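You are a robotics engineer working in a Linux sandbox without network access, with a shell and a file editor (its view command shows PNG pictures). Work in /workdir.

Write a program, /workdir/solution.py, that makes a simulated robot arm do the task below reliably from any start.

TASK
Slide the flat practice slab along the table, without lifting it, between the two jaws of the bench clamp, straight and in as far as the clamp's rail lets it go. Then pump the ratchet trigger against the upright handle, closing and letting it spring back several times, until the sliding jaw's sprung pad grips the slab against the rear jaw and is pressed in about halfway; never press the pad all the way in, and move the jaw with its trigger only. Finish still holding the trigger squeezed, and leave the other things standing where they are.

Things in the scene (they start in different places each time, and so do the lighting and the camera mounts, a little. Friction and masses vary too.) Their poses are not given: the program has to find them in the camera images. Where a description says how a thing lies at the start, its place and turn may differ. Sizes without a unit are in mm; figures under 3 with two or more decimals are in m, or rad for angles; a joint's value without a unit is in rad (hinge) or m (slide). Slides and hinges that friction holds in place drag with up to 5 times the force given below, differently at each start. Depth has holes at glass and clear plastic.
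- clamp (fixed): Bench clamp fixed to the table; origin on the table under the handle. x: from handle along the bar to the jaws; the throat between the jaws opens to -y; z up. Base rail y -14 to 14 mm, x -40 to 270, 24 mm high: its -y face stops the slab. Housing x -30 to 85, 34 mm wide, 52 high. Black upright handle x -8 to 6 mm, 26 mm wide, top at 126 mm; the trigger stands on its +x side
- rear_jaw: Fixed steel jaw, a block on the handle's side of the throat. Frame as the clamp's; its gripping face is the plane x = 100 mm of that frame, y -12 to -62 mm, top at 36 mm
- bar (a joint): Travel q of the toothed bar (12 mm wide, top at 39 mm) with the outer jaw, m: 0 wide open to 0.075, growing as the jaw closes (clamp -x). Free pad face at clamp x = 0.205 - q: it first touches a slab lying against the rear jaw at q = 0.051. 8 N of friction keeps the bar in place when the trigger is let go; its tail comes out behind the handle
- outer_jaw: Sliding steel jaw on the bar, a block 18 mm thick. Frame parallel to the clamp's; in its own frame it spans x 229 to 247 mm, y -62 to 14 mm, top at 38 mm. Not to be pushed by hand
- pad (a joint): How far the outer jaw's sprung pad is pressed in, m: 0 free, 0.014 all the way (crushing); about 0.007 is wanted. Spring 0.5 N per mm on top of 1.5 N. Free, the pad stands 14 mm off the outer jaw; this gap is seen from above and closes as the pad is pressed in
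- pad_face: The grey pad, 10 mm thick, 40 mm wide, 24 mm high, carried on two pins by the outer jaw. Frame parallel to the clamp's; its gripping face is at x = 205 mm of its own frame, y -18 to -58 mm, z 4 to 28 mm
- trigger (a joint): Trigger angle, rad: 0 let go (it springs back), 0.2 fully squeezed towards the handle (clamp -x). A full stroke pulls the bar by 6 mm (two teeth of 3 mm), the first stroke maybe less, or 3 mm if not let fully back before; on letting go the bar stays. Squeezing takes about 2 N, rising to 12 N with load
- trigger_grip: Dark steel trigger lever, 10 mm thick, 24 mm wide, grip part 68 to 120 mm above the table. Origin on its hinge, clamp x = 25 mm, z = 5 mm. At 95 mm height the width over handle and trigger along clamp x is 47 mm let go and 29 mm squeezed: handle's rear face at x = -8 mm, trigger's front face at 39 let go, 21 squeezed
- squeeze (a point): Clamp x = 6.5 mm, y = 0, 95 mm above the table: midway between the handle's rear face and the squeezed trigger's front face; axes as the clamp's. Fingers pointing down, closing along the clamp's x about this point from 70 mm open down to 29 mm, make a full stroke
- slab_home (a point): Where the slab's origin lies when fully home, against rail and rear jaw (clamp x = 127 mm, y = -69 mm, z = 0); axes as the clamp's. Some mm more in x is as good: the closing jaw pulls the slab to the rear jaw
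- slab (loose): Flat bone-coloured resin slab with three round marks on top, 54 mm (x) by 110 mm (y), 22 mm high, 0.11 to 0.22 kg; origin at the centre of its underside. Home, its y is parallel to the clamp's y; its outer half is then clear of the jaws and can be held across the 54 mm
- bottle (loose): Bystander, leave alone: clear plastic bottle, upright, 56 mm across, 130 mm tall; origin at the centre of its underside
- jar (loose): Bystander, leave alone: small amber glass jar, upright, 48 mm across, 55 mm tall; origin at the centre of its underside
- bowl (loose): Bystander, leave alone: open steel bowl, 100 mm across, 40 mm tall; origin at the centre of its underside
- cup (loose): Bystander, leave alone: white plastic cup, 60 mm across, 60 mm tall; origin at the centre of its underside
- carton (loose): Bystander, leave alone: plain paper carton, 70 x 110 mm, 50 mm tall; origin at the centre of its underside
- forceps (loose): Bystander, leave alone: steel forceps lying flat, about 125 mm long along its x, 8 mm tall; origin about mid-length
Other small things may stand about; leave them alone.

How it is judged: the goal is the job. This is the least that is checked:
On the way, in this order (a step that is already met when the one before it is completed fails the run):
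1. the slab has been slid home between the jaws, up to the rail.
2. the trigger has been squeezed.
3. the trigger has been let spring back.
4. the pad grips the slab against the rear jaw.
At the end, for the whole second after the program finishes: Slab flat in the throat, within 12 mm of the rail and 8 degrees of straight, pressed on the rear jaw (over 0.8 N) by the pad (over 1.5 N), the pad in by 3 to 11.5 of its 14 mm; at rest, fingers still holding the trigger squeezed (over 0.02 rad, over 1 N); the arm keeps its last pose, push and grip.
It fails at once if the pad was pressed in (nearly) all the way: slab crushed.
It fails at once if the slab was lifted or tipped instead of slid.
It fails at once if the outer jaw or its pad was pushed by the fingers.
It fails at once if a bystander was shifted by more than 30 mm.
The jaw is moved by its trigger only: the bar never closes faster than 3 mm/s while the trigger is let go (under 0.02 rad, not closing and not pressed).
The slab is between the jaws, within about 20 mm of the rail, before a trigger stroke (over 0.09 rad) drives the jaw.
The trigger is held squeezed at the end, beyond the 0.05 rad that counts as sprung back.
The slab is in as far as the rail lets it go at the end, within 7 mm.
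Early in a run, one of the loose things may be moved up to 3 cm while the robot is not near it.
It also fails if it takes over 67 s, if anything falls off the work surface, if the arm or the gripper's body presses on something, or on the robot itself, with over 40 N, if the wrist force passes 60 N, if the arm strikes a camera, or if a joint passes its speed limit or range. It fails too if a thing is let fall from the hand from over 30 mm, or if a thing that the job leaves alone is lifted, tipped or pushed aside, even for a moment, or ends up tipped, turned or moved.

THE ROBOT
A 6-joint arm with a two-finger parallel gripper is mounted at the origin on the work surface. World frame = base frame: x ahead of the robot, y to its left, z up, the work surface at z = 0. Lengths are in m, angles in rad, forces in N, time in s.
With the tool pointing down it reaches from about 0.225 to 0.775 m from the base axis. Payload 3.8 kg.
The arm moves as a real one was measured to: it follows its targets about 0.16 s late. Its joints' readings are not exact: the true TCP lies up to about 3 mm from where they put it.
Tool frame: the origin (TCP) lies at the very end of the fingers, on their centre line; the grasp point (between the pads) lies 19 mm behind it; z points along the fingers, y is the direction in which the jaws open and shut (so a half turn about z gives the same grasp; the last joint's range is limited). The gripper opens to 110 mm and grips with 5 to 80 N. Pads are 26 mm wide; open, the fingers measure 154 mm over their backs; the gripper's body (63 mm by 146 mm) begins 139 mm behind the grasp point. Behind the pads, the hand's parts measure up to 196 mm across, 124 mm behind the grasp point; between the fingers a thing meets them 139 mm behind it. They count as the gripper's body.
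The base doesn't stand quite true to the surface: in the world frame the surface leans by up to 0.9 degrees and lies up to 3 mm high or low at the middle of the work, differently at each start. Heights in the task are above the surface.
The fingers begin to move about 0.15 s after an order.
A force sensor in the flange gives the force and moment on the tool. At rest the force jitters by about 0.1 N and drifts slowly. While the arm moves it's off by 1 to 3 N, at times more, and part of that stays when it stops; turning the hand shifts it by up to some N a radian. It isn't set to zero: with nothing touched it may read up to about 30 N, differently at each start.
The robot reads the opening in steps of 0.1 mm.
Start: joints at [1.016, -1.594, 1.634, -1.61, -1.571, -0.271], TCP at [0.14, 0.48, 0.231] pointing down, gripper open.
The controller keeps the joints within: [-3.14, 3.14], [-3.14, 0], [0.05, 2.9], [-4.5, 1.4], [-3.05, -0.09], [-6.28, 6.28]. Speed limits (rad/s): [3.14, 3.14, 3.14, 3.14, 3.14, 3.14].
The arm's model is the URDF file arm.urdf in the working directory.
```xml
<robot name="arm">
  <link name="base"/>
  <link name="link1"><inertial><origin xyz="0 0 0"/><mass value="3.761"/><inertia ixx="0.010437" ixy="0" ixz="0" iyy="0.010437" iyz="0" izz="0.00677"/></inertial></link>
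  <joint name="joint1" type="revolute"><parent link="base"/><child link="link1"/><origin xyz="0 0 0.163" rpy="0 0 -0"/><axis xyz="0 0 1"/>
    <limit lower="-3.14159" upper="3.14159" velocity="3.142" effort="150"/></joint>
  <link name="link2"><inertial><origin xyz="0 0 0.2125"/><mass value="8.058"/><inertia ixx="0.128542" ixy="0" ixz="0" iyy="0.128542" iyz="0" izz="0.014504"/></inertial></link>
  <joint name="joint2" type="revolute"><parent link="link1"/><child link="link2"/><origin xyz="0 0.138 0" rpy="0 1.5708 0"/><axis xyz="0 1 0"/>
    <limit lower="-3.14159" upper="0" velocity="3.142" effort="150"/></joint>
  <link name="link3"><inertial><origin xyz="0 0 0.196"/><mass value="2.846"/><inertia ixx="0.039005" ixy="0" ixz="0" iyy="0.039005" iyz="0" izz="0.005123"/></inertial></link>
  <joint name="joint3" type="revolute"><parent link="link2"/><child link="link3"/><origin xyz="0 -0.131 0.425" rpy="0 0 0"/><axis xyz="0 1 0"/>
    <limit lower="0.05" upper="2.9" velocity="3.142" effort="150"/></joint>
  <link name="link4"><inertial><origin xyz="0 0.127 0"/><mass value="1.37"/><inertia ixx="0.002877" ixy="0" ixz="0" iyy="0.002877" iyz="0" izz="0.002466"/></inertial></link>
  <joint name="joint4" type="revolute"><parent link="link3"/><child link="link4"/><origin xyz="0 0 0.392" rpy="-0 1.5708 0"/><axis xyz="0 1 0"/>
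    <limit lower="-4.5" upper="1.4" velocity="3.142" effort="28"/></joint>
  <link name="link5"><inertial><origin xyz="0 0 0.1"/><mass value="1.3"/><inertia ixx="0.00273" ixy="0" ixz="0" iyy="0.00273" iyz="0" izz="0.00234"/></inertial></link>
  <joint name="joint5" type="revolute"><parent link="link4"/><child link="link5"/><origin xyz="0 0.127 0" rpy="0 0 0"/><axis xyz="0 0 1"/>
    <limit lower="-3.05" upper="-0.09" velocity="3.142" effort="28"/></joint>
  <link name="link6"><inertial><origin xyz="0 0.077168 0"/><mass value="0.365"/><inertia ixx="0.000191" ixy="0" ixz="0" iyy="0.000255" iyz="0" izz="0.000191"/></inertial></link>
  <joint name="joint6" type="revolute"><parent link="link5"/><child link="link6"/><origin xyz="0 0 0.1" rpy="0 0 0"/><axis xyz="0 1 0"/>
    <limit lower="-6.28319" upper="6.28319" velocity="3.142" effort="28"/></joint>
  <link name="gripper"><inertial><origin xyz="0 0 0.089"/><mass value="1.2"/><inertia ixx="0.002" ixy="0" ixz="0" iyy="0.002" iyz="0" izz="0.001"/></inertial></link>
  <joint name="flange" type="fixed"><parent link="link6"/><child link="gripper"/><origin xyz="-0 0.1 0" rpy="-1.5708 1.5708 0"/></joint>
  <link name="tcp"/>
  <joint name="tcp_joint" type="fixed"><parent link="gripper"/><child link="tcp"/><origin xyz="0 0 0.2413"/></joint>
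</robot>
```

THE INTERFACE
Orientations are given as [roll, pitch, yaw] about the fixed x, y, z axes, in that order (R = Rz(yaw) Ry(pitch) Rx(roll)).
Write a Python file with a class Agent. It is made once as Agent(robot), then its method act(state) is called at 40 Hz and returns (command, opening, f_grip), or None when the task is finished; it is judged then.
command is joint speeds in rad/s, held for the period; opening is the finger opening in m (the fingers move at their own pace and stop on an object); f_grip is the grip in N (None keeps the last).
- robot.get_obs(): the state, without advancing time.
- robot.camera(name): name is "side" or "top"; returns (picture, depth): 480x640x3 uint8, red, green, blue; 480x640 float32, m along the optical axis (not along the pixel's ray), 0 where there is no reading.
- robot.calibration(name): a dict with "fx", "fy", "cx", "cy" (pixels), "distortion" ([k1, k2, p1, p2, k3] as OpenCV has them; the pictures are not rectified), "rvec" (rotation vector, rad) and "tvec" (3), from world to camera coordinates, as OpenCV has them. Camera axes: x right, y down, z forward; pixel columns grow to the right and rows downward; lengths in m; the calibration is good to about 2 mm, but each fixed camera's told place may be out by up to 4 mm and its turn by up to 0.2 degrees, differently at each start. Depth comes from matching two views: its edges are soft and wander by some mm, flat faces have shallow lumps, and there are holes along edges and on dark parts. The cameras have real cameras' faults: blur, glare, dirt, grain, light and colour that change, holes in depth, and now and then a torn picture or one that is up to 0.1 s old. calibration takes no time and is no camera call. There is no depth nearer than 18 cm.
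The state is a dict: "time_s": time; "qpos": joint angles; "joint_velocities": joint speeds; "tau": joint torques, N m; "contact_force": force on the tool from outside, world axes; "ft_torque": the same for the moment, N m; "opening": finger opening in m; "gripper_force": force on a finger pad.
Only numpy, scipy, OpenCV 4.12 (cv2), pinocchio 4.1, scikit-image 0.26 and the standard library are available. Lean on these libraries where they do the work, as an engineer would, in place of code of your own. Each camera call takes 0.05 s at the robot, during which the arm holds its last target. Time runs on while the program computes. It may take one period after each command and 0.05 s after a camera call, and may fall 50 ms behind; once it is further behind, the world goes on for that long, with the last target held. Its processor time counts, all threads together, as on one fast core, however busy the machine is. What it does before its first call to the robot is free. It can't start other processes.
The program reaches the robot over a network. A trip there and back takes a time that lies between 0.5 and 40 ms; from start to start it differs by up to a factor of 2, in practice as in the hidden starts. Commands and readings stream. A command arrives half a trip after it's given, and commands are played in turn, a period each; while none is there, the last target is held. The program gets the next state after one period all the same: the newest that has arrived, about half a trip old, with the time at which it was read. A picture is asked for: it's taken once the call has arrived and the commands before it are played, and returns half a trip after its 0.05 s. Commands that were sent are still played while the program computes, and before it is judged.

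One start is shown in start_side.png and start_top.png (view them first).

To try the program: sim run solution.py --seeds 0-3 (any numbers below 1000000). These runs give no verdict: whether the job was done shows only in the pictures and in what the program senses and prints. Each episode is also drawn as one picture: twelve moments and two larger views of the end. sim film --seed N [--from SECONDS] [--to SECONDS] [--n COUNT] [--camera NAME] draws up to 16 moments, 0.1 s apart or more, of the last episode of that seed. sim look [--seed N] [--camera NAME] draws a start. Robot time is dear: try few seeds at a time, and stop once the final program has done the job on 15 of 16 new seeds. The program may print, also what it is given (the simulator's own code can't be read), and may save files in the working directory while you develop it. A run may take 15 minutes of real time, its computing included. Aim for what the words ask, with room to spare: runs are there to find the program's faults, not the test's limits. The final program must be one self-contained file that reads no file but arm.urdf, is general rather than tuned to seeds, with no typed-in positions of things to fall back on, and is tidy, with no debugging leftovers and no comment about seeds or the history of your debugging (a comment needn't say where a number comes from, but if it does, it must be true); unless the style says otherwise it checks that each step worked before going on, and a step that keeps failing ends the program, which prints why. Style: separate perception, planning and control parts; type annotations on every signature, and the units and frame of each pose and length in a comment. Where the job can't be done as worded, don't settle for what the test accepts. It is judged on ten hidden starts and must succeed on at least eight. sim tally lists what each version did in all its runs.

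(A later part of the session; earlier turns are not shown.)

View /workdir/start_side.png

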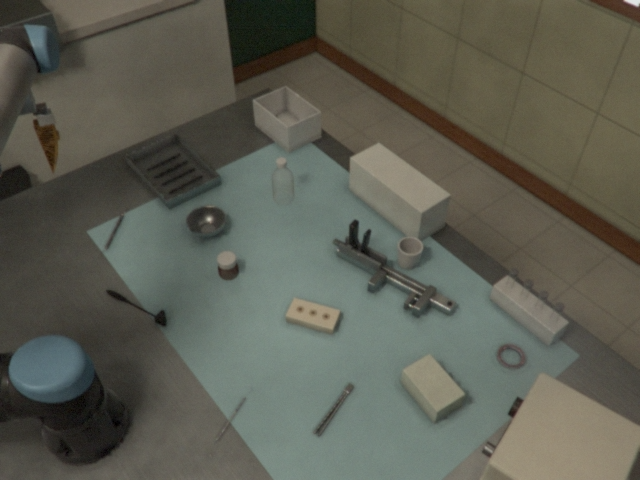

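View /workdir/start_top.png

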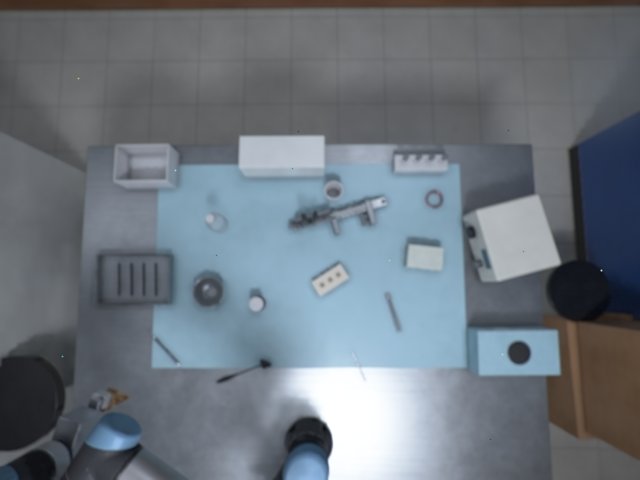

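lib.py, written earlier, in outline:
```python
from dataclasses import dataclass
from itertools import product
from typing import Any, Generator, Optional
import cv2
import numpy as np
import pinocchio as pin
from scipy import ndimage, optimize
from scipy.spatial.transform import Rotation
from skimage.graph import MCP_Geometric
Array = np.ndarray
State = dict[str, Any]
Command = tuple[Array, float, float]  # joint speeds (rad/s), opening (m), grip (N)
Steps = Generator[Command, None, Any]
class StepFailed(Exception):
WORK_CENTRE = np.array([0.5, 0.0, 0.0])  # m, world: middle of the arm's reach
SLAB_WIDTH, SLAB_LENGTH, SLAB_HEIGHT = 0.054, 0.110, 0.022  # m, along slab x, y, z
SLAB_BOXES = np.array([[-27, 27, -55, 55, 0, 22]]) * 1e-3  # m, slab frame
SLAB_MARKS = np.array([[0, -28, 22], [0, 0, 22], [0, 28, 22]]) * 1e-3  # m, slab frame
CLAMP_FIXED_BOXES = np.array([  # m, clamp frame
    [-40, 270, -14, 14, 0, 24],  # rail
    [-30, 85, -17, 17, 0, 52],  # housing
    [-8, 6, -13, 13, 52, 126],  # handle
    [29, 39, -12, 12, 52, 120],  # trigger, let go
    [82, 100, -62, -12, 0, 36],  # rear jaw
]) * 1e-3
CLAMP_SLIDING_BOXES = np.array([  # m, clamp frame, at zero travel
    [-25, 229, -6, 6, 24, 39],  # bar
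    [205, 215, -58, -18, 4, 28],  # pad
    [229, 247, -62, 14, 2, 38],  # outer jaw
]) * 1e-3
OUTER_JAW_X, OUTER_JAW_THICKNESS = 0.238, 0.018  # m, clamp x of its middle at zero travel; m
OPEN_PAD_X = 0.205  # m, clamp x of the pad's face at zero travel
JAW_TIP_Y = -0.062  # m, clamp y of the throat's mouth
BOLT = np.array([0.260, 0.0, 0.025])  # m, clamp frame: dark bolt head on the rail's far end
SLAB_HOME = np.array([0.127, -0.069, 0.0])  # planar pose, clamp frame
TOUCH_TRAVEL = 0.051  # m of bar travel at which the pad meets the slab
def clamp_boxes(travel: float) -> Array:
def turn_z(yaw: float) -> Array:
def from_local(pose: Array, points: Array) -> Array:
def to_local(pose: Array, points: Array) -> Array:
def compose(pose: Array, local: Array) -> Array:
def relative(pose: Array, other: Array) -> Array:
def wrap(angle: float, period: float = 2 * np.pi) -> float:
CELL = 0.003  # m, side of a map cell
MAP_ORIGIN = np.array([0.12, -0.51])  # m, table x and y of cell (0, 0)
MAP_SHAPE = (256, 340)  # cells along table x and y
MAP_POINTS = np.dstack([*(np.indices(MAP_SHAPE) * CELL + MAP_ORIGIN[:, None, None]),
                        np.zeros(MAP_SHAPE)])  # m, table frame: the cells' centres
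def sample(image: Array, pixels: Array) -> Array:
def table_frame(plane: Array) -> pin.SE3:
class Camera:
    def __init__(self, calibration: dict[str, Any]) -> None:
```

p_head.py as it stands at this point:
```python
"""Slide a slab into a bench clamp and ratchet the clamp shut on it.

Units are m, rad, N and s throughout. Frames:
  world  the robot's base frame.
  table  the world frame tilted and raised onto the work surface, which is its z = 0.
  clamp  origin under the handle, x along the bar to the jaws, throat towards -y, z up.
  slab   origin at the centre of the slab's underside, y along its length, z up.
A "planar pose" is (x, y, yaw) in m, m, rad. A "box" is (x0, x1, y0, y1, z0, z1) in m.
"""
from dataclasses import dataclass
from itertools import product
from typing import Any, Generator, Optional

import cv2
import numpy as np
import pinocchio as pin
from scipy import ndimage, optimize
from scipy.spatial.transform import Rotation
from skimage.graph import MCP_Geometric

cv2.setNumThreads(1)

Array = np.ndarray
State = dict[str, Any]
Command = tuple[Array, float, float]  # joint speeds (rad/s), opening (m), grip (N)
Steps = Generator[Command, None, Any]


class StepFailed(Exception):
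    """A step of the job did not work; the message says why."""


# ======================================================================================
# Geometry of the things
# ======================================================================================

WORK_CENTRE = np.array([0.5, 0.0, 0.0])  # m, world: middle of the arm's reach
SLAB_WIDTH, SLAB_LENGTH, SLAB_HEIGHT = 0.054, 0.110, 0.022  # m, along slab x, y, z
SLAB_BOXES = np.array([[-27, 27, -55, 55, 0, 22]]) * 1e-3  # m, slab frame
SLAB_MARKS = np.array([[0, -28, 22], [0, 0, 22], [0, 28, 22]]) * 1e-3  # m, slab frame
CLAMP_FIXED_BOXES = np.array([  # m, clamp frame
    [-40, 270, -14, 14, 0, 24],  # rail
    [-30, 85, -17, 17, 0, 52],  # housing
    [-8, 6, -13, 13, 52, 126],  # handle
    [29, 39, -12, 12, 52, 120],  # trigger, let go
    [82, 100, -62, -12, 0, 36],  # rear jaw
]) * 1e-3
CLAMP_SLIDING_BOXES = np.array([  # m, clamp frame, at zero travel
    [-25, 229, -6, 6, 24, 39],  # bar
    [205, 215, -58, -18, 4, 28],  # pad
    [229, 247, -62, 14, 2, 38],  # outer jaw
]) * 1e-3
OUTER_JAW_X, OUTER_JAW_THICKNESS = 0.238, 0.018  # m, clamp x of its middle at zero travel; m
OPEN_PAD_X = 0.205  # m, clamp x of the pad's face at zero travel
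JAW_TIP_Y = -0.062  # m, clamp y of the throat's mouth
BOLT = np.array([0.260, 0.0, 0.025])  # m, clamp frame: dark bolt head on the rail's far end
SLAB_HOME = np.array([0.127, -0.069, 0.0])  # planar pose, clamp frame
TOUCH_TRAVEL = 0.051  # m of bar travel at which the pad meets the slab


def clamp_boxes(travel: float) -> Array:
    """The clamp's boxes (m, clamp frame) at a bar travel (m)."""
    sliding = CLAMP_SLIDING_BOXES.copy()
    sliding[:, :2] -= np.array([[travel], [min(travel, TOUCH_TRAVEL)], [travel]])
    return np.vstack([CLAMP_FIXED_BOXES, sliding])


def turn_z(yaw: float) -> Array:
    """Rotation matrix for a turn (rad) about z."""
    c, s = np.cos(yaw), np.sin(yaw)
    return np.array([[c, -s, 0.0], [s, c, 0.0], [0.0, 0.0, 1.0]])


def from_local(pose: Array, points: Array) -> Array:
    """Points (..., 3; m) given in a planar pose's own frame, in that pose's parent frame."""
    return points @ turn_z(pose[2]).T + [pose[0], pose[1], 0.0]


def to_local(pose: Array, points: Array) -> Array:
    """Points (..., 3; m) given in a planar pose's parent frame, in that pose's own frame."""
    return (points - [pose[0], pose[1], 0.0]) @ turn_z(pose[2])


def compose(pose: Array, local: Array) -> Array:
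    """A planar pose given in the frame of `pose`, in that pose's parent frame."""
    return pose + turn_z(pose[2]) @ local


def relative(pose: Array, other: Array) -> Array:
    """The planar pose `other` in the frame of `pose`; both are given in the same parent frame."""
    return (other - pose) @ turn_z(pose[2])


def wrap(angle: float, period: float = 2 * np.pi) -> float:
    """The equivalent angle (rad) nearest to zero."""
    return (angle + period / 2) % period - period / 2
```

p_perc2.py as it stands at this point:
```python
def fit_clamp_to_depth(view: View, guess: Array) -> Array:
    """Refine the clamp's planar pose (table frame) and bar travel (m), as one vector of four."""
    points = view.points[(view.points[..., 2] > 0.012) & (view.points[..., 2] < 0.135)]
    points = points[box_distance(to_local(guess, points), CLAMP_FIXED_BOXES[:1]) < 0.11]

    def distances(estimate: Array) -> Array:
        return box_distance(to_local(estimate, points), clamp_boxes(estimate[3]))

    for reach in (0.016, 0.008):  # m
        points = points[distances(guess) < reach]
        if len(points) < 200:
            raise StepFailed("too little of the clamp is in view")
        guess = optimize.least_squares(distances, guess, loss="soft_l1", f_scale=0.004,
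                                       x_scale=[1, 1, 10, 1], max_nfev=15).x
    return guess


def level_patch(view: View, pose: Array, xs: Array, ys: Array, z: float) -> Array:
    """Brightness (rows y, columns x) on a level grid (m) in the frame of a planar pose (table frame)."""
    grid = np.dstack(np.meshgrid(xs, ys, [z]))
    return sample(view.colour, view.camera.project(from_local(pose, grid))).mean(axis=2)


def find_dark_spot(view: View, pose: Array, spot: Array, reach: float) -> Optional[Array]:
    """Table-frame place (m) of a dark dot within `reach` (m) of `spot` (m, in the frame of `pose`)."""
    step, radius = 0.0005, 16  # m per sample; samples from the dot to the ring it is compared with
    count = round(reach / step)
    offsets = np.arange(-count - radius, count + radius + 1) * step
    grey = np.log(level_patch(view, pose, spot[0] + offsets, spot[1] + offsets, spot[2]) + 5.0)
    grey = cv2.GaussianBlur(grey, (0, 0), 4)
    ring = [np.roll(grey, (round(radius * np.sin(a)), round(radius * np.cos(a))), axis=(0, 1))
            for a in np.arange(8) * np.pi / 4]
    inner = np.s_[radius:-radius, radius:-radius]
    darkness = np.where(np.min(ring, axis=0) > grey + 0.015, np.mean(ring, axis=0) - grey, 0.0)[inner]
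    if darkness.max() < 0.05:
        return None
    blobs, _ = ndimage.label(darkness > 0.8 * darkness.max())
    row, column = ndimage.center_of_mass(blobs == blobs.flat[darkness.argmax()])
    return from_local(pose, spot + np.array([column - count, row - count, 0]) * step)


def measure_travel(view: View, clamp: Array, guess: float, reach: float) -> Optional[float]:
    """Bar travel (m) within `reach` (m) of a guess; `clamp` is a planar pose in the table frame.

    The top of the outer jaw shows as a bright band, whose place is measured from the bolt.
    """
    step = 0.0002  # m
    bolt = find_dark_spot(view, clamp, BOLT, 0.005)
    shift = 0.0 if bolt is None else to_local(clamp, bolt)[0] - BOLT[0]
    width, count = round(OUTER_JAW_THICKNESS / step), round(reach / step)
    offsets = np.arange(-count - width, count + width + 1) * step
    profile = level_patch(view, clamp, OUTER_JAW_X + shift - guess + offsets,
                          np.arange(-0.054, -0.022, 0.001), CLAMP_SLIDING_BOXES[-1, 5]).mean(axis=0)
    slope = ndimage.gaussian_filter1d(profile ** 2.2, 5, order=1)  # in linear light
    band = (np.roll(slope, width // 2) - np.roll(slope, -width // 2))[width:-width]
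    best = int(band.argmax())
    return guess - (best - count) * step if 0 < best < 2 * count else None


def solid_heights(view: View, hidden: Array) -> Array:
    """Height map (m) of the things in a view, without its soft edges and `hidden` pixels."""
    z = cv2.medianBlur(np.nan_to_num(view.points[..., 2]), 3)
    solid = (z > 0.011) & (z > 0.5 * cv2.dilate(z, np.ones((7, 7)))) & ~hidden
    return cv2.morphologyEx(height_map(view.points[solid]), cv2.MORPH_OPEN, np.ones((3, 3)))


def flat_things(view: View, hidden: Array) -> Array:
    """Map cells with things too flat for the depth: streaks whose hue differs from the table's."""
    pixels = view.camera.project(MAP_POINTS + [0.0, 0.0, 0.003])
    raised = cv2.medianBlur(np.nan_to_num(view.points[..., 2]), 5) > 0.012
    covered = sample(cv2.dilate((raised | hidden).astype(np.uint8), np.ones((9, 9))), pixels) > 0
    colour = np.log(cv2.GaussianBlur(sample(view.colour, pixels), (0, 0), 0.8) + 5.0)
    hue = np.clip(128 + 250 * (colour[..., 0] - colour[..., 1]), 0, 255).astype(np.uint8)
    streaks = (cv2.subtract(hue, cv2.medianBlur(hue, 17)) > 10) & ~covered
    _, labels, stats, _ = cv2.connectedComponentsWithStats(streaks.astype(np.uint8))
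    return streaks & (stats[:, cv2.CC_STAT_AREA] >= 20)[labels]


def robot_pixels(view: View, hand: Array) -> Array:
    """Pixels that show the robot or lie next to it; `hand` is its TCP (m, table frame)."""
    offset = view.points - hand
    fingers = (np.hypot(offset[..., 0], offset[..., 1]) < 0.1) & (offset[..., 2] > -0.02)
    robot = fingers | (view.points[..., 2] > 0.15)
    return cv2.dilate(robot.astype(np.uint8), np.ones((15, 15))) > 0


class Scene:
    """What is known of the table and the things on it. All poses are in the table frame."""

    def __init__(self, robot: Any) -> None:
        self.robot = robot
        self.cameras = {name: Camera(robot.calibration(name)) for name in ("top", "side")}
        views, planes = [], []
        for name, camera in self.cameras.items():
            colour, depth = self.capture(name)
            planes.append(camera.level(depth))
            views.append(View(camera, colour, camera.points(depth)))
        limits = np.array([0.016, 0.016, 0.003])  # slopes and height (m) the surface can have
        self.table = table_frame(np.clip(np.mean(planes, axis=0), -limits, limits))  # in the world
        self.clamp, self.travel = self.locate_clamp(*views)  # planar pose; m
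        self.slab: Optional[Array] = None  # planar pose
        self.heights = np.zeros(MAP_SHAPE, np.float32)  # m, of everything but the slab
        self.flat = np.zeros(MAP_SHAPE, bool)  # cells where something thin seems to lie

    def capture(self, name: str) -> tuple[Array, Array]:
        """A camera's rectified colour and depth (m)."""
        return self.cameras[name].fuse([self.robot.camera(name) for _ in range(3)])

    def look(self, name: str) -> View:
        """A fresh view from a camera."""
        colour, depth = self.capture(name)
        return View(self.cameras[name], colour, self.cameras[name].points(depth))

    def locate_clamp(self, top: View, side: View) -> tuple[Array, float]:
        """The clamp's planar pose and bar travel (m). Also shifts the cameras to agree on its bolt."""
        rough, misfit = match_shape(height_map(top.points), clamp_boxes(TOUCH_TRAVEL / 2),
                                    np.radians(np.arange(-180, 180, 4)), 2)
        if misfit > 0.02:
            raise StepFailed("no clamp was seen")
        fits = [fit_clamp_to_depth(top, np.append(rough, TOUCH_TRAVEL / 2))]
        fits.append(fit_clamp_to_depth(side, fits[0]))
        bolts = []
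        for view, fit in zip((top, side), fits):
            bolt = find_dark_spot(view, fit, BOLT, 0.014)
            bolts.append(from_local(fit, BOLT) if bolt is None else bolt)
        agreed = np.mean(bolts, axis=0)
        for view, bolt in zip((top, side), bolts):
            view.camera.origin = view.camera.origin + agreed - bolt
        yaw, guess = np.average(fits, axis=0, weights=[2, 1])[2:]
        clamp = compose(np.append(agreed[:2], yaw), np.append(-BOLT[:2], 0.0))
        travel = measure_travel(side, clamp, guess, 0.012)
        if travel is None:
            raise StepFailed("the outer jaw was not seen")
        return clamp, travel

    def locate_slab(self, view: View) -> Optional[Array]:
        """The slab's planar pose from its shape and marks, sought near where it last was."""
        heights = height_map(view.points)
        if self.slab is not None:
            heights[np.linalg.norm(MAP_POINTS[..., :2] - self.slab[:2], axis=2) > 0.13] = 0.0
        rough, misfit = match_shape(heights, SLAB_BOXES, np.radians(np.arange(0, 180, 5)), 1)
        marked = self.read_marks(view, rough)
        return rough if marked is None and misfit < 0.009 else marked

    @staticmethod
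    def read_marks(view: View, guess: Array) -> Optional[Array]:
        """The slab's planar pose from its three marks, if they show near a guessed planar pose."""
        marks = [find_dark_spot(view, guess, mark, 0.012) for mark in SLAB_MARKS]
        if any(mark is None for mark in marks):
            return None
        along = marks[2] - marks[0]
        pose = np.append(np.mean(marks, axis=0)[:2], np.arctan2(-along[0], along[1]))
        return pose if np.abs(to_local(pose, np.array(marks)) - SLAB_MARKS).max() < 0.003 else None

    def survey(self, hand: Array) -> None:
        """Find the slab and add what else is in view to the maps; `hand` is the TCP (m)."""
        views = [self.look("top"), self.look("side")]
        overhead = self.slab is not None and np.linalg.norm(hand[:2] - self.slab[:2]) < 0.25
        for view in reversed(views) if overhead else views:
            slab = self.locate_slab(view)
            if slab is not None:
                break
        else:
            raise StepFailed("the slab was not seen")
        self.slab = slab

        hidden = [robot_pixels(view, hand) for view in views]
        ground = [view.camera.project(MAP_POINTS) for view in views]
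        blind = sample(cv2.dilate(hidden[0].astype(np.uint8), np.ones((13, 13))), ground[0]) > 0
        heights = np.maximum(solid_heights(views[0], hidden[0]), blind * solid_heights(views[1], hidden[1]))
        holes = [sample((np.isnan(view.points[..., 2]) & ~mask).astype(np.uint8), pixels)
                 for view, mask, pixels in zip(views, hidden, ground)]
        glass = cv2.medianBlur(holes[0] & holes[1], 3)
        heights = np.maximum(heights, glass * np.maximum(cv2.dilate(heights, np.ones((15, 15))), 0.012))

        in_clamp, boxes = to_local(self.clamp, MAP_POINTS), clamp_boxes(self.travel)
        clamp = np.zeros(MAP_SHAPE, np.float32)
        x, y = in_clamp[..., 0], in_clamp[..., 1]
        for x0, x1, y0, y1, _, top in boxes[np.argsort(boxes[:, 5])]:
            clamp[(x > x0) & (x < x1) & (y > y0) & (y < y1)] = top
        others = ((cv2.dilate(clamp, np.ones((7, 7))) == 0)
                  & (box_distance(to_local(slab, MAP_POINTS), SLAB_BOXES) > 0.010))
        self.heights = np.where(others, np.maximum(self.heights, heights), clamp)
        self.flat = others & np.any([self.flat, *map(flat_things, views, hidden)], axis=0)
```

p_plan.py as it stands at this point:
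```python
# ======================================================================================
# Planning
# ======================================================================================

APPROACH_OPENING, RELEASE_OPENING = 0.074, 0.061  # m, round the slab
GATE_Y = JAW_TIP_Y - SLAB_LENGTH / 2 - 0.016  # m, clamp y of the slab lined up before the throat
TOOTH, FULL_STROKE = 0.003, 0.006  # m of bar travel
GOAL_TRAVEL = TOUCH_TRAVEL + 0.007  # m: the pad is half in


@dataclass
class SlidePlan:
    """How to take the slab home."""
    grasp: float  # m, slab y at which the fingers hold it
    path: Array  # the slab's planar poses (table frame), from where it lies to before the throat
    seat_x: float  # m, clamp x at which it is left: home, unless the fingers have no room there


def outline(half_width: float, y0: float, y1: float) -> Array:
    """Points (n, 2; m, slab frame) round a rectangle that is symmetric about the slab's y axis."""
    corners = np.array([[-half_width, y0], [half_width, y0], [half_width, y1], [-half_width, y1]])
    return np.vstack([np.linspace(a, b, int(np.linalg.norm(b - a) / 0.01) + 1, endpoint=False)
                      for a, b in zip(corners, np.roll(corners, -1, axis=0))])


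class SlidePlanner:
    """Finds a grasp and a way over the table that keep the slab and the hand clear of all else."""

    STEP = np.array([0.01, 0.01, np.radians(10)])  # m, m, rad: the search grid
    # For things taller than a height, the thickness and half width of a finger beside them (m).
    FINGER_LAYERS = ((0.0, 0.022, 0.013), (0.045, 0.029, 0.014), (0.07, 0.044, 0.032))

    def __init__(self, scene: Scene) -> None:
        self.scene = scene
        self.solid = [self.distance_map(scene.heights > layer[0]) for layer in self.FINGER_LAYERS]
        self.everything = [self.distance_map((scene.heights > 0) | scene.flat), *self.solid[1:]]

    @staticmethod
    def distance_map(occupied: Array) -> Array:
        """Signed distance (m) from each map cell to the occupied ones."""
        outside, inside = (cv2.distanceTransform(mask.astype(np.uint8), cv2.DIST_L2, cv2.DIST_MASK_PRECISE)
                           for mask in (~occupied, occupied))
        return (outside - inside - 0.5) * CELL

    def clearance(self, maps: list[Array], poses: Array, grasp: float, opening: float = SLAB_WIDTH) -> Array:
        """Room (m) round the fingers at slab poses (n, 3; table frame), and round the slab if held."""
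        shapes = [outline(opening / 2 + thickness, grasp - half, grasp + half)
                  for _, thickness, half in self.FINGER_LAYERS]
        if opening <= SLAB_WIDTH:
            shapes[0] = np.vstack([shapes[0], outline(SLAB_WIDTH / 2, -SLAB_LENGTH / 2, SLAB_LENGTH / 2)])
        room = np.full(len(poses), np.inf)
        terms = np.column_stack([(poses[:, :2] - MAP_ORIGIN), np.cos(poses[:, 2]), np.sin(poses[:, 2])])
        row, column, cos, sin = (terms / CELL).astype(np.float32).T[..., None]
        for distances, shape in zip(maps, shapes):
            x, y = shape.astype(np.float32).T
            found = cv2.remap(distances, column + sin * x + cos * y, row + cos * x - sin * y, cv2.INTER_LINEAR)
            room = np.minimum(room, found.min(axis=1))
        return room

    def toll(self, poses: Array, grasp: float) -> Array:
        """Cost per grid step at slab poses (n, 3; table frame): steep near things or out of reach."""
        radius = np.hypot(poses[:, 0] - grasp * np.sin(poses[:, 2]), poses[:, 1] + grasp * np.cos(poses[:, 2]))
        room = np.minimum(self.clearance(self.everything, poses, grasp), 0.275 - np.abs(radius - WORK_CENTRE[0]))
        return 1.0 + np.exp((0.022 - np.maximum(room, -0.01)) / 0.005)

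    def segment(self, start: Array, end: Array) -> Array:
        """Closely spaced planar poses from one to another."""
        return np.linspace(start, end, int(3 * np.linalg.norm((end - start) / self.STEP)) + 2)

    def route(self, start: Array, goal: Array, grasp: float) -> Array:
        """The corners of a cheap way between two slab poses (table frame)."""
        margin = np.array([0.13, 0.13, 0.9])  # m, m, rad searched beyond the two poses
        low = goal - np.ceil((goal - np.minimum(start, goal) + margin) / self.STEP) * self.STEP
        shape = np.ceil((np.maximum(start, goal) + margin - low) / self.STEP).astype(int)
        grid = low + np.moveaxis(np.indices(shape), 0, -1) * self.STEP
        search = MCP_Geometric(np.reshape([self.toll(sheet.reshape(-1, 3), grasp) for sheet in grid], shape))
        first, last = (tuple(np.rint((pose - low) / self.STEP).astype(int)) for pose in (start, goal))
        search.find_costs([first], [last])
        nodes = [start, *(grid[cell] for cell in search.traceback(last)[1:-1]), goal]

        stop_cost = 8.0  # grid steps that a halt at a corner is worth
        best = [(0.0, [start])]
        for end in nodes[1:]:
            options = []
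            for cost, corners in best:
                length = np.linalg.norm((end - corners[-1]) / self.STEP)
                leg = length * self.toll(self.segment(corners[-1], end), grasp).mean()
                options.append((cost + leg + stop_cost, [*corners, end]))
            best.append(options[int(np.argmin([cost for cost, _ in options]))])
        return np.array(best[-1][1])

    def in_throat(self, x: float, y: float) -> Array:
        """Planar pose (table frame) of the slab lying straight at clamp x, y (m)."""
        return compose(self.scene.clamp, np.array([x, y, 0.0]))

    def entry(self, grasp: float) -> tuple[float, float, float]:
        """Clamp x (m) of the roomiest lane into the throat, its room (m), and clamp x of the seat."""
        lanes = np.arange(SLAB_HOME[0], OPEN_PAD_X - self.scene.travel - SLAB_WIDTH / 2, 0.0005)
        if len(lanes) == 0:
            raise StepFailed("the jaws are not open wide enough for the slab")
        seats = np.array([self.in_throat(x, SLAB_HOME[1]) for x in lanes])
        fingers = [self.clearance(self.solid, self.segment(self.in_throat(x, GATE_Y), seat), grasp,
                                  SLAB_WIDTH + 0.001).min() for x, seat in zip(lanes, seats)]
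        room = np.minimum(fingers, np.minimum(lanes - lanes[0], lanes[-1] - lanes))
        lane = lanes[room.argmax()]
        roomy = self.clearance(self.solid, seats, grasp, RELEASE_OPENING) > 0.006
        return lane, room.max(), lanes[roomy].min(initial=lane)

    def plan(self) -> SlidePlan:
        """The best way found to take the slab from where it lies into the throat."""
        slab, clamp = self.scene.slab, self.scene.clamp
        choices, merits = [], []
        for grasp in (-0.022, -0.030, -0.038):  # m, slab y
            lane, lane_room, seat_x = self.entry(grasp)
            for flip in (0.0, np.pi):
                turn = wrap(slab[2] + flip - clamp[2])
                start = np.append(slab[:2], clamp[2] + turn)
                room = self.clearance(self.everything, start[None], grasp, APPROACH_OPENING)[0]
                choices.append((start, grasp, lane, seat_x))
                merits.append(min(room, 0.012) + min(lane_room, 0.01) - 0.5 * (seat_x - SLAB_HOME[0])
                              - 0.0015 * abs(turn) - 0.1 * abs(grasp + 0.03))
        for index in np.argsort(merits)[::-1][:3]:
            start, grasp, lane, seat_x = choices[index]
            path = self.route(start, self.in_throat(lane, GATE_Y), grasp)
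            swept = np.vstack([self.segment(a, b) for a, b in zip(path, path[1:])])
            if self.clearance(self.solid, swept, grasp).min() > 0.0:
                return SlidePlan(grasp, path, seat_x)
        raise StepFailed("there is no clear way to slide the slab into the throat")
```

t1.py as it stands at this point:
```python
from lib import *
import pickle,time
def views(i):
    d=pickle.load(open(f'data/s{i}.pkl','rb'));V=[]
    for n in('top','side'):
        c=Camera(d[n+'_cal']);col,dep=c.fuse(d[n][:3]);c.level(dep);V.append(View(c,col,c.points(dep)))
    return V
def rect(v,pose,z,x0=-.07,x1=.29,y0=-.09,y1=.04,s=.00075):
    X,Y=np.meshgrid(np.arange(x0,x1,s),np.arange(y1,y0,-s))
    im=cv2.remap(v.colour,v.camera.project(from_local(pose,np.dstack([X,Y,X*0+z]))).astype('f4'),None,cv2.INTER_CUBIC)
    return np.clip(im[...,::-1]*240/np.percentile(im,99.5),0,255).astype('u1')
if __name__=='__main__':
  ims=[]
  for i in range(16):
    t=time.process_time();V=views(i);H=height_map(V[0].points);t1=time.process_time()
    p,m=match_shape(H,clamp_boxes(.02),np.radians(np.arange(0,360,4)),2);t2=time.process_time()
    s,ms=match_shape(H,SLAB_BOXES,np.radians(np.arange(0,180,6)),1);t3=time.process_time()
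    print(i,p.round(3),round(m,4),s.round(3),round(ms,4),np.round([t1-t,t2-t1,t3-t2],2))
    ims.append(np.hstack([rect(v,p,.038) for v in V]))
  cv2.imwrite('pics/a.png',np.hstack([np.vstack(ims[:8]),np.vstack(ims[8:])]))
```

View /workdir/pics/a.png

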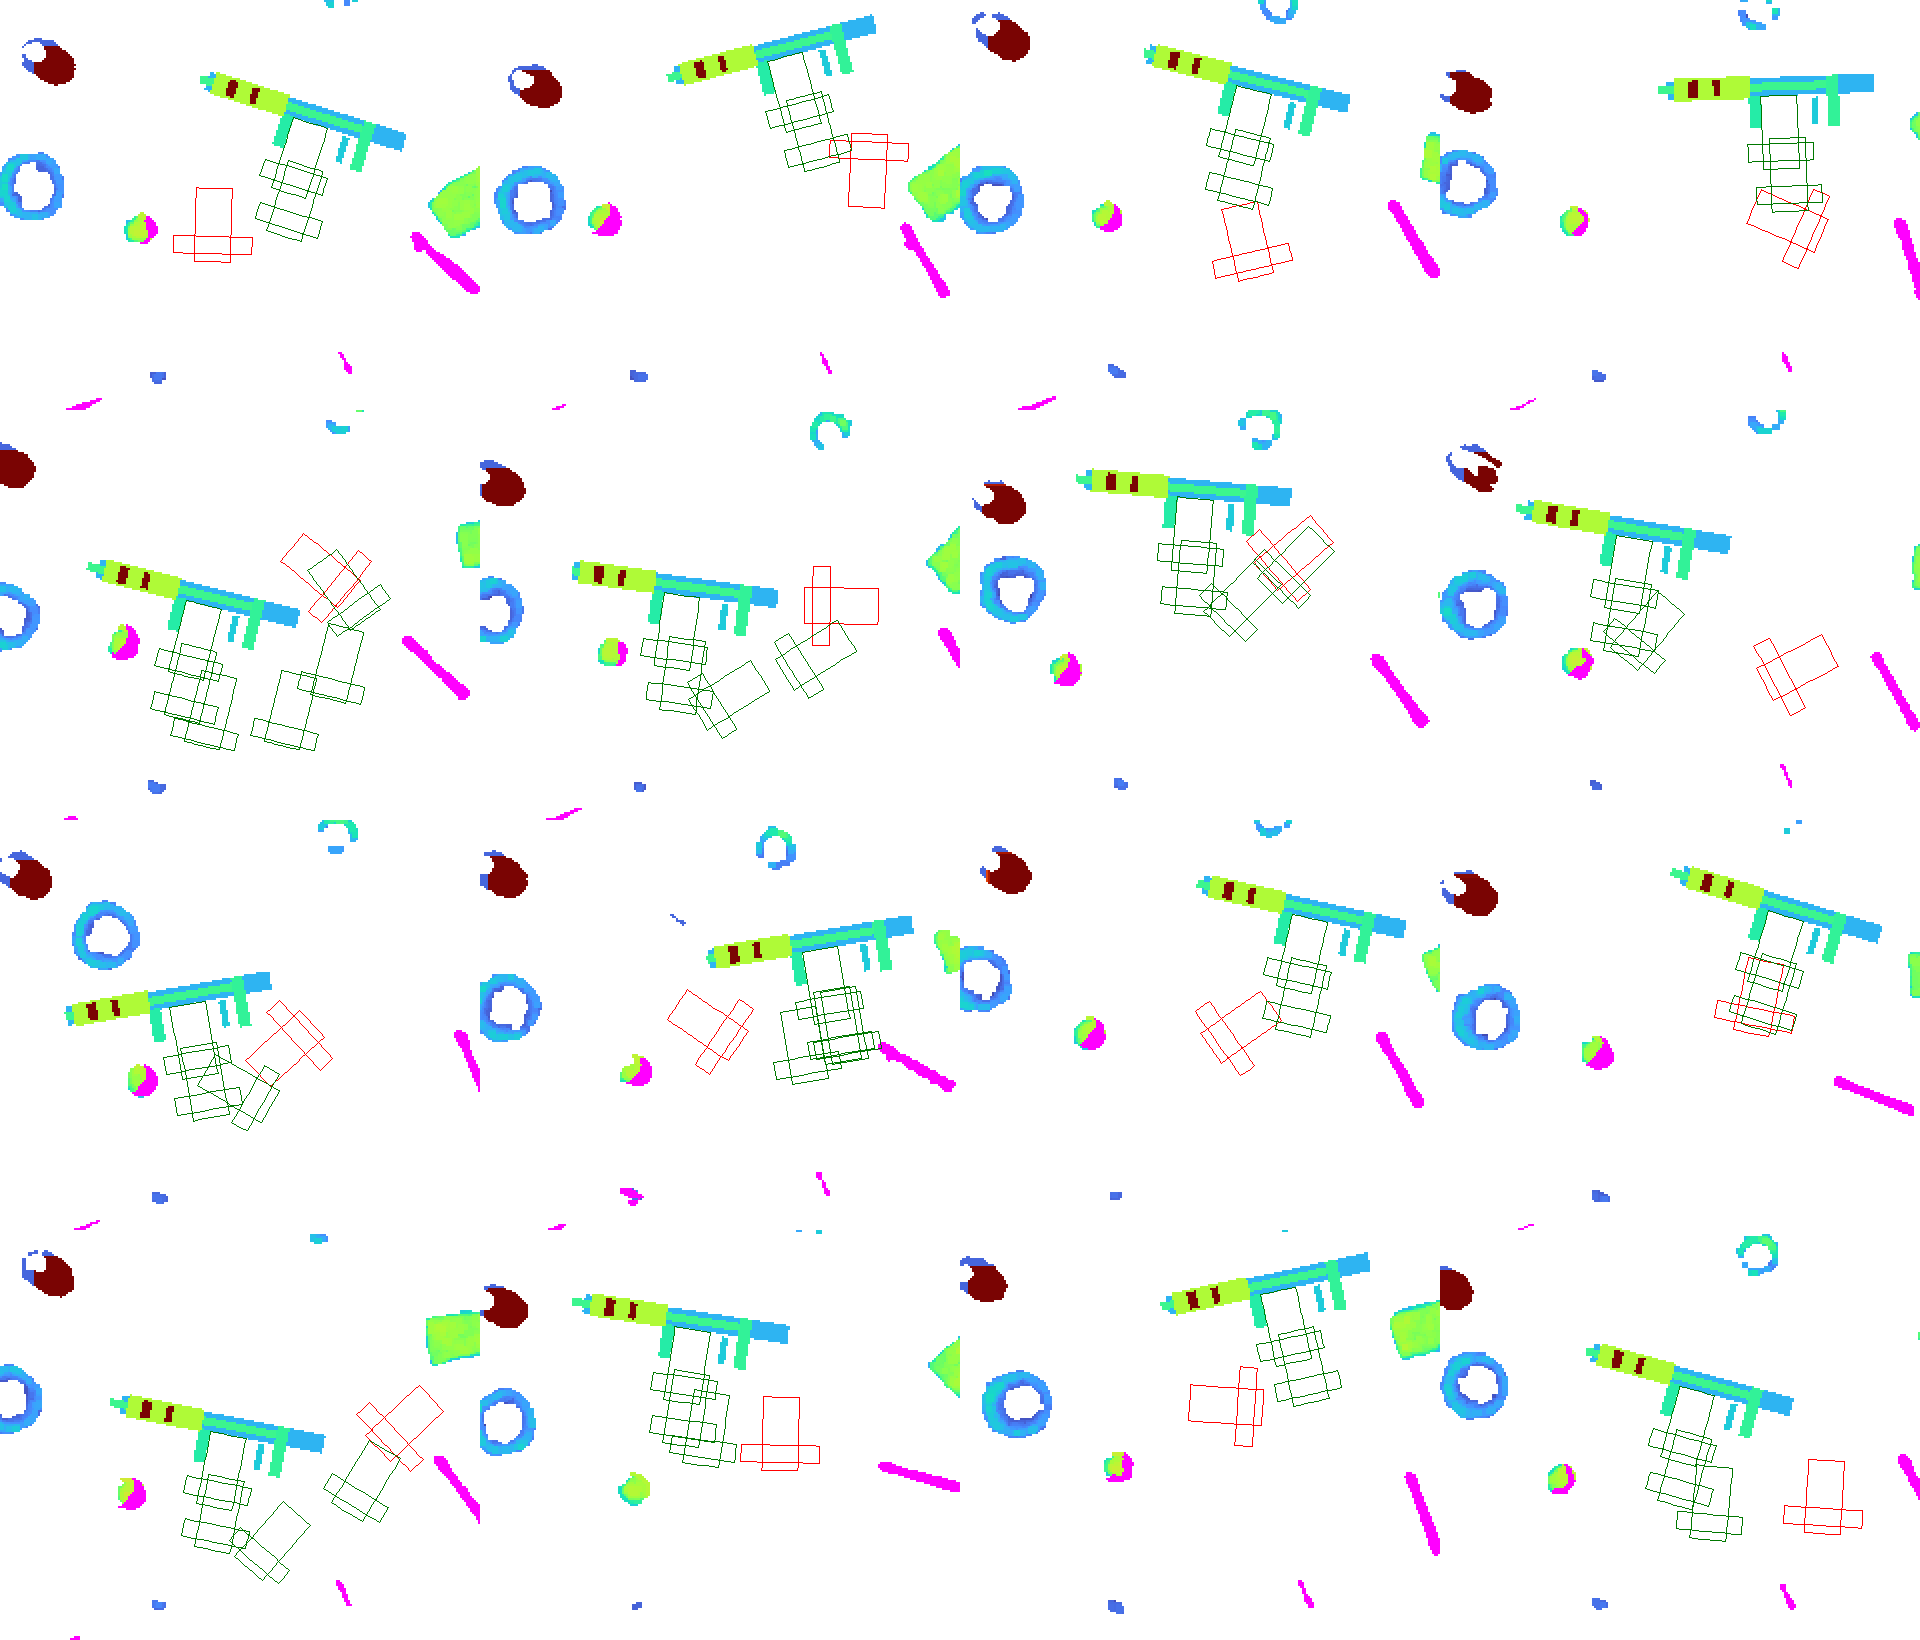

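```bash
cd /workdir; python3 - <<'E'
def rep(f,*pairs):
    s=open(f).read()
    for a,b in pairs:
        assert a in s,a
        s=s.replace(a,b)
    open(f,'w').write(s)
rep('p_head.py',("[[0, -28, 22], [0, 0, 22], [0, 28, 22]]","[[0, -30, 22], [0, 0, 22], [0, 30, 22]]"))
rep('p_perc2.py',("z > 0.5 * cv2","z > 0.4 * cv2"),
("return cv2.morphologyEx(height_map(view.points[solid]), cv2.MORPH_OPEN, np.ones((3, 3)))","return height_map(view.points[solid])"),
("        heights = np.maximum(solid_heights(views[0], hidden[0]), blind * solid_heights(views[1], hidden[1]))\n",
"        from_side = cv2.morphologyEx(solid_heights(views[1], hidden[1]), cv2.MORPH_OPEN, np.ones((3, 3)))\n        heights = np.maximum(solid_heights(views[0], hidden[0]), blind * from_side)\n"))
s=open('p_plan.py').read()
a=s.index("    def clearance(");b=s.index("    def toll(")
s=s[:a]+'''    @staticmethod
    def nearest(distances: Array, poses: Array, shape: Array) -> Array:
        """Least value (m) of a distance map on a shape (slab frame) at slab poses (n, 3; table frame)."""
        terms = np.column_stack([poses[:, :2] - MAP_ORIGIN, np.cos(poses[:, 2]), np.sin(poses[:, 2])])
        row, column, cos, sin = (terms / CELL).astype(np.float32).T[..., None]
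        x, y = shape.astype(np.float32).T
        return cv2.remap(distances, column + sin * x + cos * y, row + cos * x - sin * y,
                         cv2.INTER_LINEAR).min(axis=1)

    def finger_room(self, poses: Array, grasp: float, opening: float = SLAB_WIDTH) -> Array:
        """Room (m) round fingers at slab y `grasp`, opened to `opening` (m), at slab poses (n, 3)."""
        shapes = [outline(opening / 2 + thickness, grasp - half, grasp + half)
                  for _, thickness, half in self.FINGER_LAYERS]
        rooms = [self.nearest(distances, poses, shape) for distances, shape in zip(self.solid, shapes)]
        # The fingertips pass just above flat things, so these count for less.
        return np.min([*rooms, np.maximum(self.nearest(self.flat, poses, shapes[0]), 0.0) + 0.005], axis=0)

    def room(self, poses: Array, grasp: float) -> Array:
        """Room (m) round the slab, held at slab y `grasp` (m), at slab poses (n, 3; table frame)."""
        return np.minimum(self.finger_room(poses, grasp), self.nearest(self.everything, poses, SLAB_OUTLINE))

'''+s[b:]
open('p_plan.py','w').write(s)
rep('p_plan.py',("0.074, 0.061","0.072, 0.061"),
("        self.everything = [self.distance_map((scene.heights > 0) | scene.flat), *self.solid[1:]]\n","        self.flat = self.distance_map(scene.flat)\n        self.everything = np.minimum(self.solid[0], self.flat)\n"),
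("class SlidePlanner:","SLAB_OUTLINE = outline(SLAB_WIDTH / 2, -SLAB_LENGTH / 2, SLAB_LENGTH / 2)  # m, slab frame\n\n\nclass SlidePlanner:"),
("self.clearance(self.everything, poses, grasp), 0.275","self.room(poses, grasp), 0.275"),
("""[self.clearance(self.solid, self.segment(self.in_throat(x, GATE_Y), seat), grasp,
                                  SLAB_WIDTH + 0.001).min() for x, seat in zip(lanes, seats)]""","""[self.finger_room(self.segment(self.in_throat(x, GATE_Y), seat), grasp).min()
                   for x, seat in zip(lanes, seats)]"""),
("room = np.minimum(fingers, np.minimum(lanes - lanes[0], lanes[-1] - lanes))","gates = self.room(np.array([self.in_throat(x, GATE_Y) for x in lanes]), grasp)\n        room = np.min([fingers, gates, lanes - lanes[0], lanes[-1] - lanes], axis=0)"),
("self.clearance(self.solid, seats, grasp, RELEASE_OPENING)","self.finger_room(seats, grasp, RELEASE_OPENING)"),
("self.clearance(self.everything, start[None], grasp, APPROACH_OPENING)","self.finger_room(start[None], grasp, APPROACH_OPENING)"),
("""min(room, 0.012) + min(lane_room, 0.01) - 0.5 * (seat_x - SLAB_HOME[0])
                              - 0.0015 * abs(turn) - 0.1 * abs(grasp + 0.03))""","""min(room, 0.014) + min(lane_room, 0.01) - 0.5 * (seat_x - SLAB_HOME[0])
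                              - 0.001 * abs(turn) - 0.1 * abs(grasp + 0.03))"""),
("if self.clearance(self.solid, swept, grasp).min() > 0.0:","room = self.room(swept, grasp)\n            if room.min() > min(0.0, room[0] - 0.001):"),
("SLAB_LENGTH / 2 - 0.016","SLAB_LENGTH / 2 - 0.014"))
E
cat > p_task.py <<'E'
    def slide(self, goal: Array, unloaded: Array, speed: float) -> Steps:
        """Drag the held slab to a hand pose at a peak speed (m/s), pressing it lightly on the table.

        `unloaded` is the force (N) read with nothing held. Returns False if something is in the way.
        """
        press, softness = 4.0, 1.2e-4  # N; m/s per N
        height, usual = self.target[2], self.force[:2]
        for pose in self.line(goal, speed, 0.9):
            height += softness * (self.force[2] - unloaded[2] - press) * PERIOD
            height = pose[2] = np.clip(height, goal[2] - 0.003, goal[2] + 0.0005)
            yield self.command(pose)
            usual += 0.03 * (self.force[:2] - usual)
            if np.linalg.norm(self.force[:2] - usual) > 13.0:
                yield from self.move(np.append(self.position, pose[3]))
                return False
        return True

    def feel(self, direction: Array, distance: float, threshold: float) -> Steps:
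        """Creep along a unit vector (table axes) for up to a distance (m) until something resists.

        Returns the TCP (m, table frame) at which the force rose by `threshold` (N), or None.
        """
        speed = 0.012  # m/s
        start, usual = self.target.copy(), self.force @ direction
        for tick in range(round(distance / speed / PERIOD) + 8):
            yield self.command(start + np.append(direction, 0.0) * min(distance, tick * speed * PERIOD))
            usual += 0.04 * (self.force @ direction - usual)
            if usual - self.force @ direction > threshold:
                touch = self.position
                self.target = start + np.append(direction, 0.0) * ((touch - start[:3]) @ direction - 0.0004)
                yield from self.wait(0.15)
                return touch
        return None

    def fingers(self, opening: float, grip: float) -> Steps:
        """Order an opening (m) with a grip (N); returns the opening (m) at which the fingers stop."""
        self.opening, self.grip = opening, grip
        yield from self.wait(0.2)
        openings = []
        while len(openings) < 6 or (np.ptp(openings[-5:]) > 0.00015 and len(openings) < 100):
            yield self.command(self.target)
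            openings.append(self.state["opening"])
        return openings[-1]


# ======================================================================================
# The job
# ======================================================================================

TRANSIT_HEIGHT, HOVER_HEIGHT = 0.17, 0.09  # m, TCP above the table
GRASP_HEIGHT = 0.011  # m, TCP above the table: on the slab's sides, over things that lie flat
SQUEEZE_X, SQUEEZE_HEIGHT = 0.007, 0.082  # m, TCP in the clamp frame
TRIGGER_OPENING = 0.076  # m: the trigger springs fully back


class Agent:
    """Runs the job step by step, and ends it with the reason if a step keeps failing."""

    def __init__(self, robot: Any) -> None:
        model = pin.buildModelFromUrdf("arm.urdf")
        self.robot = robot
        self.arm: Optional[Arm] = None
        self.scene: Optional[Scene] = None
        self.offset = np.zeros(3)  # m, table axes: where the arm feels things, less where they are seen
        self.steps = self.job(model)

    def act(self, state: State) -> Optional[Command]:
        """The next command, or None when the job is over."""
        if self.arm is not None:
            self.arm.state = state
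        try:
            return next(self.steps, None)
        except StepFailed as failure:
            print(f"Stopped: {failure}.")
            return None

    def job(self, model: pin.Model) -> Steps:
        """Look, slide the slab home, then close the clamp on it."""
        self.scene = Scene(self.robot)
        self.arm = Arm(model, self.robot.get_obs(), self.scene.table)
        self.scene.survey(self.arm.position)
        for attempts_left in (1, 0):
            try:
                plan, unloaded = yield from self.take_slab()
                yield from self.slide_home(plan, unloaded)
                yield from self.let_go()
                self.check_slab_home()
                break
            except StepFailed as failure:
                yield from self.let_go()
                if not attempts_left:
                    raise
                print(f"Trying again: {failure}.")
                self.scene.survey(self.arm.position)
        yield from self.straddle_trigger()
        yield from self.pump()

    def hand_at(self, pose: Array, x: float, y: float, z: float) -> Array:
        """Hand pose for a TCP at x, y, z (m) in the frame of a planar pose, closing along its x."""
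        yaw = self.arm.target[3] + wrap(pose[2] - self.arm.target[3], np.pi)
        return np.append(from_local(pose, np.array([x, y, z])) + self.offset, yaw)

    def fly_to(self, hand: Array) -> Steps:
        """Move to a hand pose, or to its half turn if that leaves the last joint more range."""
        arm = self.arm
        swing = np.arctan2(hand[1], hand[0]) - np.arctan2(arm.target[1], arm.target[0])
        wrist = arm.joints[5] + swing - (hand[3] - arm.target[3])
        unwind = wrist - wrap(wrist, np.pi) if abs(wrist) > 2.0 else 0.0
        yield from arm.move(hand + [0.0, 0.0, 0.0, unwind])

    def take_slab(self) -> Steps:
        """Close the fingers on the slab. Returns the plan, and the force (N) read just before."""
        arm, scene = self.arm, self.scene
        plan = SlidePlanner(scene).plan()
        yield from self.fly_to(self.hand_at(plan.path[0], 0.0, plan.grasp, TRANSIT_HEIGHT))
        arm.opening = SLAB_WIDTH / 2
        yield from arm.wait(0.15)
        scene.survey(arm.position)  # things may have been moved meanwhile
        plan = SlidePlanner(scene).plan()

        def above(height: float) -> Array:
            return self.hand_at(plan.path[0], 0.0, plan.grasp, height)

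        if np.linalg.norm((above(TRANSIT_HEIGHT) - arm.target)[:2]) > 0.005:
            yield from arm.move(above(TRANSIT_HEIGHT))
        yield from arm.move(above(SLAB_HEIGHT + 0.011), speed=0.25)
        yield from arm.wait(0.25)
        touch = yield from arm.feel(np.array([0.0, 0.0, -1.0]), 0.022, 3.5)
        if touch is None:
            raise StepFailed("the slab's top was not felt where it was seen")
        self.offset[2] = touch[2] - SLAB_HEIGHT
        yield from arm.move(above(SLAB_HEIGHT + 0.004))
        yield from arm.fingers(APPROACH_OPENING, 25.0)
        if (yield from arm.feel(np.array([0.0, 0.0, -1.0]), 0.007, 5.0)) is not None:
            raise StepFailed("a finger came down on the slab")
        yield from arm.move(above(GRASP_HEIGHT))
        yield from arm.wait(0.2)
        unloaded = yield from arm.wait(0.1)
        width = yield from arm.fingers(SLAB_WIDTH - 0.015, 25.0)
        if abs(width - SLAB_WIDTH) > 0.005:
            raise StepFailed(f"the fingers closed to {width * 1e3:.0f} mm, which is not the slab's width")
        return plan, unloaded

    def slide_home(self, plan: SlidePlan, unloaded: Array) -> Steps:
        """Slide the held slab into the throat, up to the rail, and over to the rear jaw."""
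        arm, scene = self.arm, self.scene
        clamp_x, clamp_y, _ = turn_z(scene.clamp[2]).T
        short = 0.011  # m before the rail at which the feeling starts
        inside = compose(plan.path[-1], np.array([0.0, SLAB_HOME[1] - short - GATE_Y, 0.0]))
        hand_turn = arm.target[3] - plan.path[0, 2]
        for pose, speed in [*((corner, 0.13) for corner in plan.path[1:]), (inside, 0.045)]:
            hand = self.hand_at(pose, 0.0, plan.grasp, GRASP_HEIGHT)
            hand[3] = pose[2] + hand_turn
            free = yield from arm.slide(hand, unloaded, speed)
            held_at = np.append(arm.target[:2], arm.target[3] - hand_turn)
            scene.slab = compose(held_at, np.array([0.0, -plan.grasp, 0.0]))
            if not free:
                raise StepFailed("the slab met something on its way")
        if (yield from arm.feel(clamp_y, 2.2 * short, 7.0)) is None:
            raise StepFailed("the rail was not felt")

        gap = relative(scene.clamp, inside)[0] - plan.seat_x
        if plan.seat_x > SLAB_HOME[0]:
            yield from arm.move(arm.target - np.append(clamp_x, 0.0) * gap, speed=0.015)
            return
        touch = yield from arm.feel(-clamp_x, gap + 0.01, 7.0)
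        if touch is None:
            raise StepFailed("the rear jaw was not felt")
        self.offset += clamp_x * (to_local(scene.clamp, touch - self.offset)[0] - SLAB_HOME[0])

    def let_go(self) -> Steps:
        """Open the fingers a little and rise straight up."""
        yield from self.arm.fingers(max(self.arm.opening, RELEASE_OPENING), 25.0)
        yield from self.arm.move(np.array([*self.arm.target[:2], TRANSIT_HEIGHT, self.arm.target[3]]), speed=0.3)

    def check_slab_home(self) -> None:
        """Make sure by eye that the slab lies straight in the throat, against the rail."""
        scene = self.scene
        view = scene.look("side")
        slab = scene.read_marks(view, compose(scene.clamp, SLAB_HOME + [0.005, 0.0, 0.0]))
        if slab is None:
            raise StepFailed("the slab was not seen in the throat")
        x, y, yaw = relative(scene.clamp, slab) - SLAB_HOME
        yaw = wrap(yaw, np.pi)
        where = f"{-y * 1e3:.1f} mm from the rail, {x * 1e3:.1f} mm from the rear jaw, {np.degrees(yaw):.1f} degrees askew"
        if y < -0.004 or abs(yaw) > np.radians(4):
            raise StepFailed(f"the slab lies {where}")
        print(f"Slab home: {where}.")

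    def straddle_trigger(self) -> Steps:
        """Lower the open fingers either side of the handle and the trigger."""
        arm, clamp = self.arm, self.scene.clamp
        arm.opening = TRIGGER_OPENING
        middle = 0.016  # m, clamp x midway over the handle and the free trigger
        yield from self.fly_to(self.hand_at(clamp, middle, 0.0, TRANSIT_HEIGHT))
        yield from arm.move(self.hand_at(clamp, middle, 0.0, SQUEEZE_HEIGHT), speed=0.12)
        yield from arm.move(self.hand_at(clamp, SQUEEZE_X, 0.0, SQUEEZE_HEIGHT))

    def pump(self) -> Steps:
        arm, scene = self.arm, self.scene
        q = measure_travel(scene.look("side"), scene.clamp, scene.travel, 0.006)
        print('q0', scene.travel, q)
        while True:
            w = yield from arm.fingers(0.02, 25.0)
            f = yield from arm.wait(0.1)
            q = measure_travel(scene.look("side"), scene.clamp, q + 0.005, 0.007)
            print(arm.state['time_s'], w, q)
            if q > 0.0555:
                return
            yield from arm.fingers(TRIGGER_OPENING, 25.0)
E
cat > p_dev.py <<'E'


import pickle as _pk
_Base=Agent
class _Rob:
    def __init__(s,r):s.r=r;s.fr=[]
    def get_obs(s):return s.r.get_obs()
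    def calibration(s,n):return s.r.calibration(n)
    def camera(s,n):
        f=s.r.camera(n);s.fr.append((n,s.t,f));return f
class Agent(_Base):
    def __init__(s,r):
        s.rr=_Rob(r);super().__init__(s.rr);s.log=[];s.last=None
    def act(s,st):
        s.rr.t=st['time_s'];c=super().act(st);g=s.steps;names=[]
        while g is not None and g.gi_frame:names.append(g.gi_code.co_name+':%d'%g.gi_frame.f_lineno);g=g.gi_yieldfrom
        if s.arm:s.log.append((st,s.arm.target.copy(),s.arm.position,s.arm.opening,names))
        if c is None:
            cal={n:s.rr.calibration(n) for n in('top','side')};tag='%06d'%(abs(cal['top']['tvec'][0])*1e9%1e6)
            print('tag',tag,'offset',(s.offset*1e3).round(1))
            _pk.dump(dict(log=s.log,fr=[(n,t,(f[0],f[1].astype('f2') if k>17 else f[1])) for k,(n,t,f) in enumerate(s.rr.fr)],cal=cal,clamp=s.scene and s.scene.clamp,H=s.scene and (s.scene.heights,s.scene.flat)),open(f'logs/{tag}.pkl','wb'))
        return c
E
mkdir -p logs; cat > mk.sh <<'E'
python3 - <<'P'
r=lambda f:open(f).read()
s=r('p_head.py')+r('p_perc.py')+r('p_perc2.py')+r('p_plan.py')+r('p_ctl.py').rstrip()+'\n\n'+r('p_task.py')
open('solution.py','w').write(s);open('lib.py','w').write(s);open('dev.py','w').write(s+r('p_dev.py'))
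P
E
cat > show.py <<'E'
import pickle,sys
from lib import *
d=pickle.load(open(f'logs/{sys.argv[1]}.pkl','rb'));c=d['clamp'];L=d['log']
t=np.array([l[0]['time_s'] for l in L]);F=np.array([l[0]['contact_force'] for l in L]);F=(F-F[0])@turn_z(c[2])
t0,t1=(float(sys.argv[2]),float(sys.argv[3])) if len(sys.argv)>2 else (t[0],t[-1])
P=to_local(c,np.array([l[2] for l in L]))*1e3
def panel(ys,lo,hi,st,name):
    im=np.full((330,1800,3),255,'u1');X=lambda t:(t-t0)/(t1-t0)*1800;Y=lambda y:330-(y-lo)/(hi-lo)*330
    for g in np.arange(lo,hi,st):cv2.line(im,(0,int(Y(g))),(1800,int(Y(g))),(215,)*3);cv2.putText(im,str(g),(0,int(Y(g))),0,.4,0)
    for g in range(int(t0),int(t1)+1):cv2.line(im,(int(X(g)),0),(int(X(g)),330),(215,)*3);cv2.putText(im,str(g),(int(X(g)),12),0,.4,0)
    for y,col in zip(ys,[(0,0,255),(0,150,0),(255,0,0)]):cv2.polylines(im,[np.c_[X(t),Y(np.array(y))].astype('i4')],False,col,1,cv2.LINE_AA)
    cv2.putText(im,name,(40,35),0,.6,0);return im
cv2.imwrite('pics/a.png',np.vstack([panel(F.T,-30,30,5,'F clamp xyz=rgb'),panel([[l[0]['opening']*1e3 for l in L],[l[0]['gripper_force'] for l in L],[l[3]*1e3 for l in L]],0,80,10,'open, force, cmd'),panel([P[:,2]],0,30,2,'z')]))
E
sh mk.sh; sim run dev.py --seeds 0-0
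```

```text
seed 0: ran (7.24 s, 1.84 s of it while the program computed)
  peaks (forces smoothed over 0.04 s; joint_speed as a share of its limit): {'wrist_N': 1.15, 'joint_speed': 0.37}
  printed:
    Trying again: the slab was not seen.
    Stopped: the slab was not seen.
    tag 826526 offset [0. 0. 0.]
seed 0 drawn, picture: /workdir/pics/film_18_0.png
1 run
```

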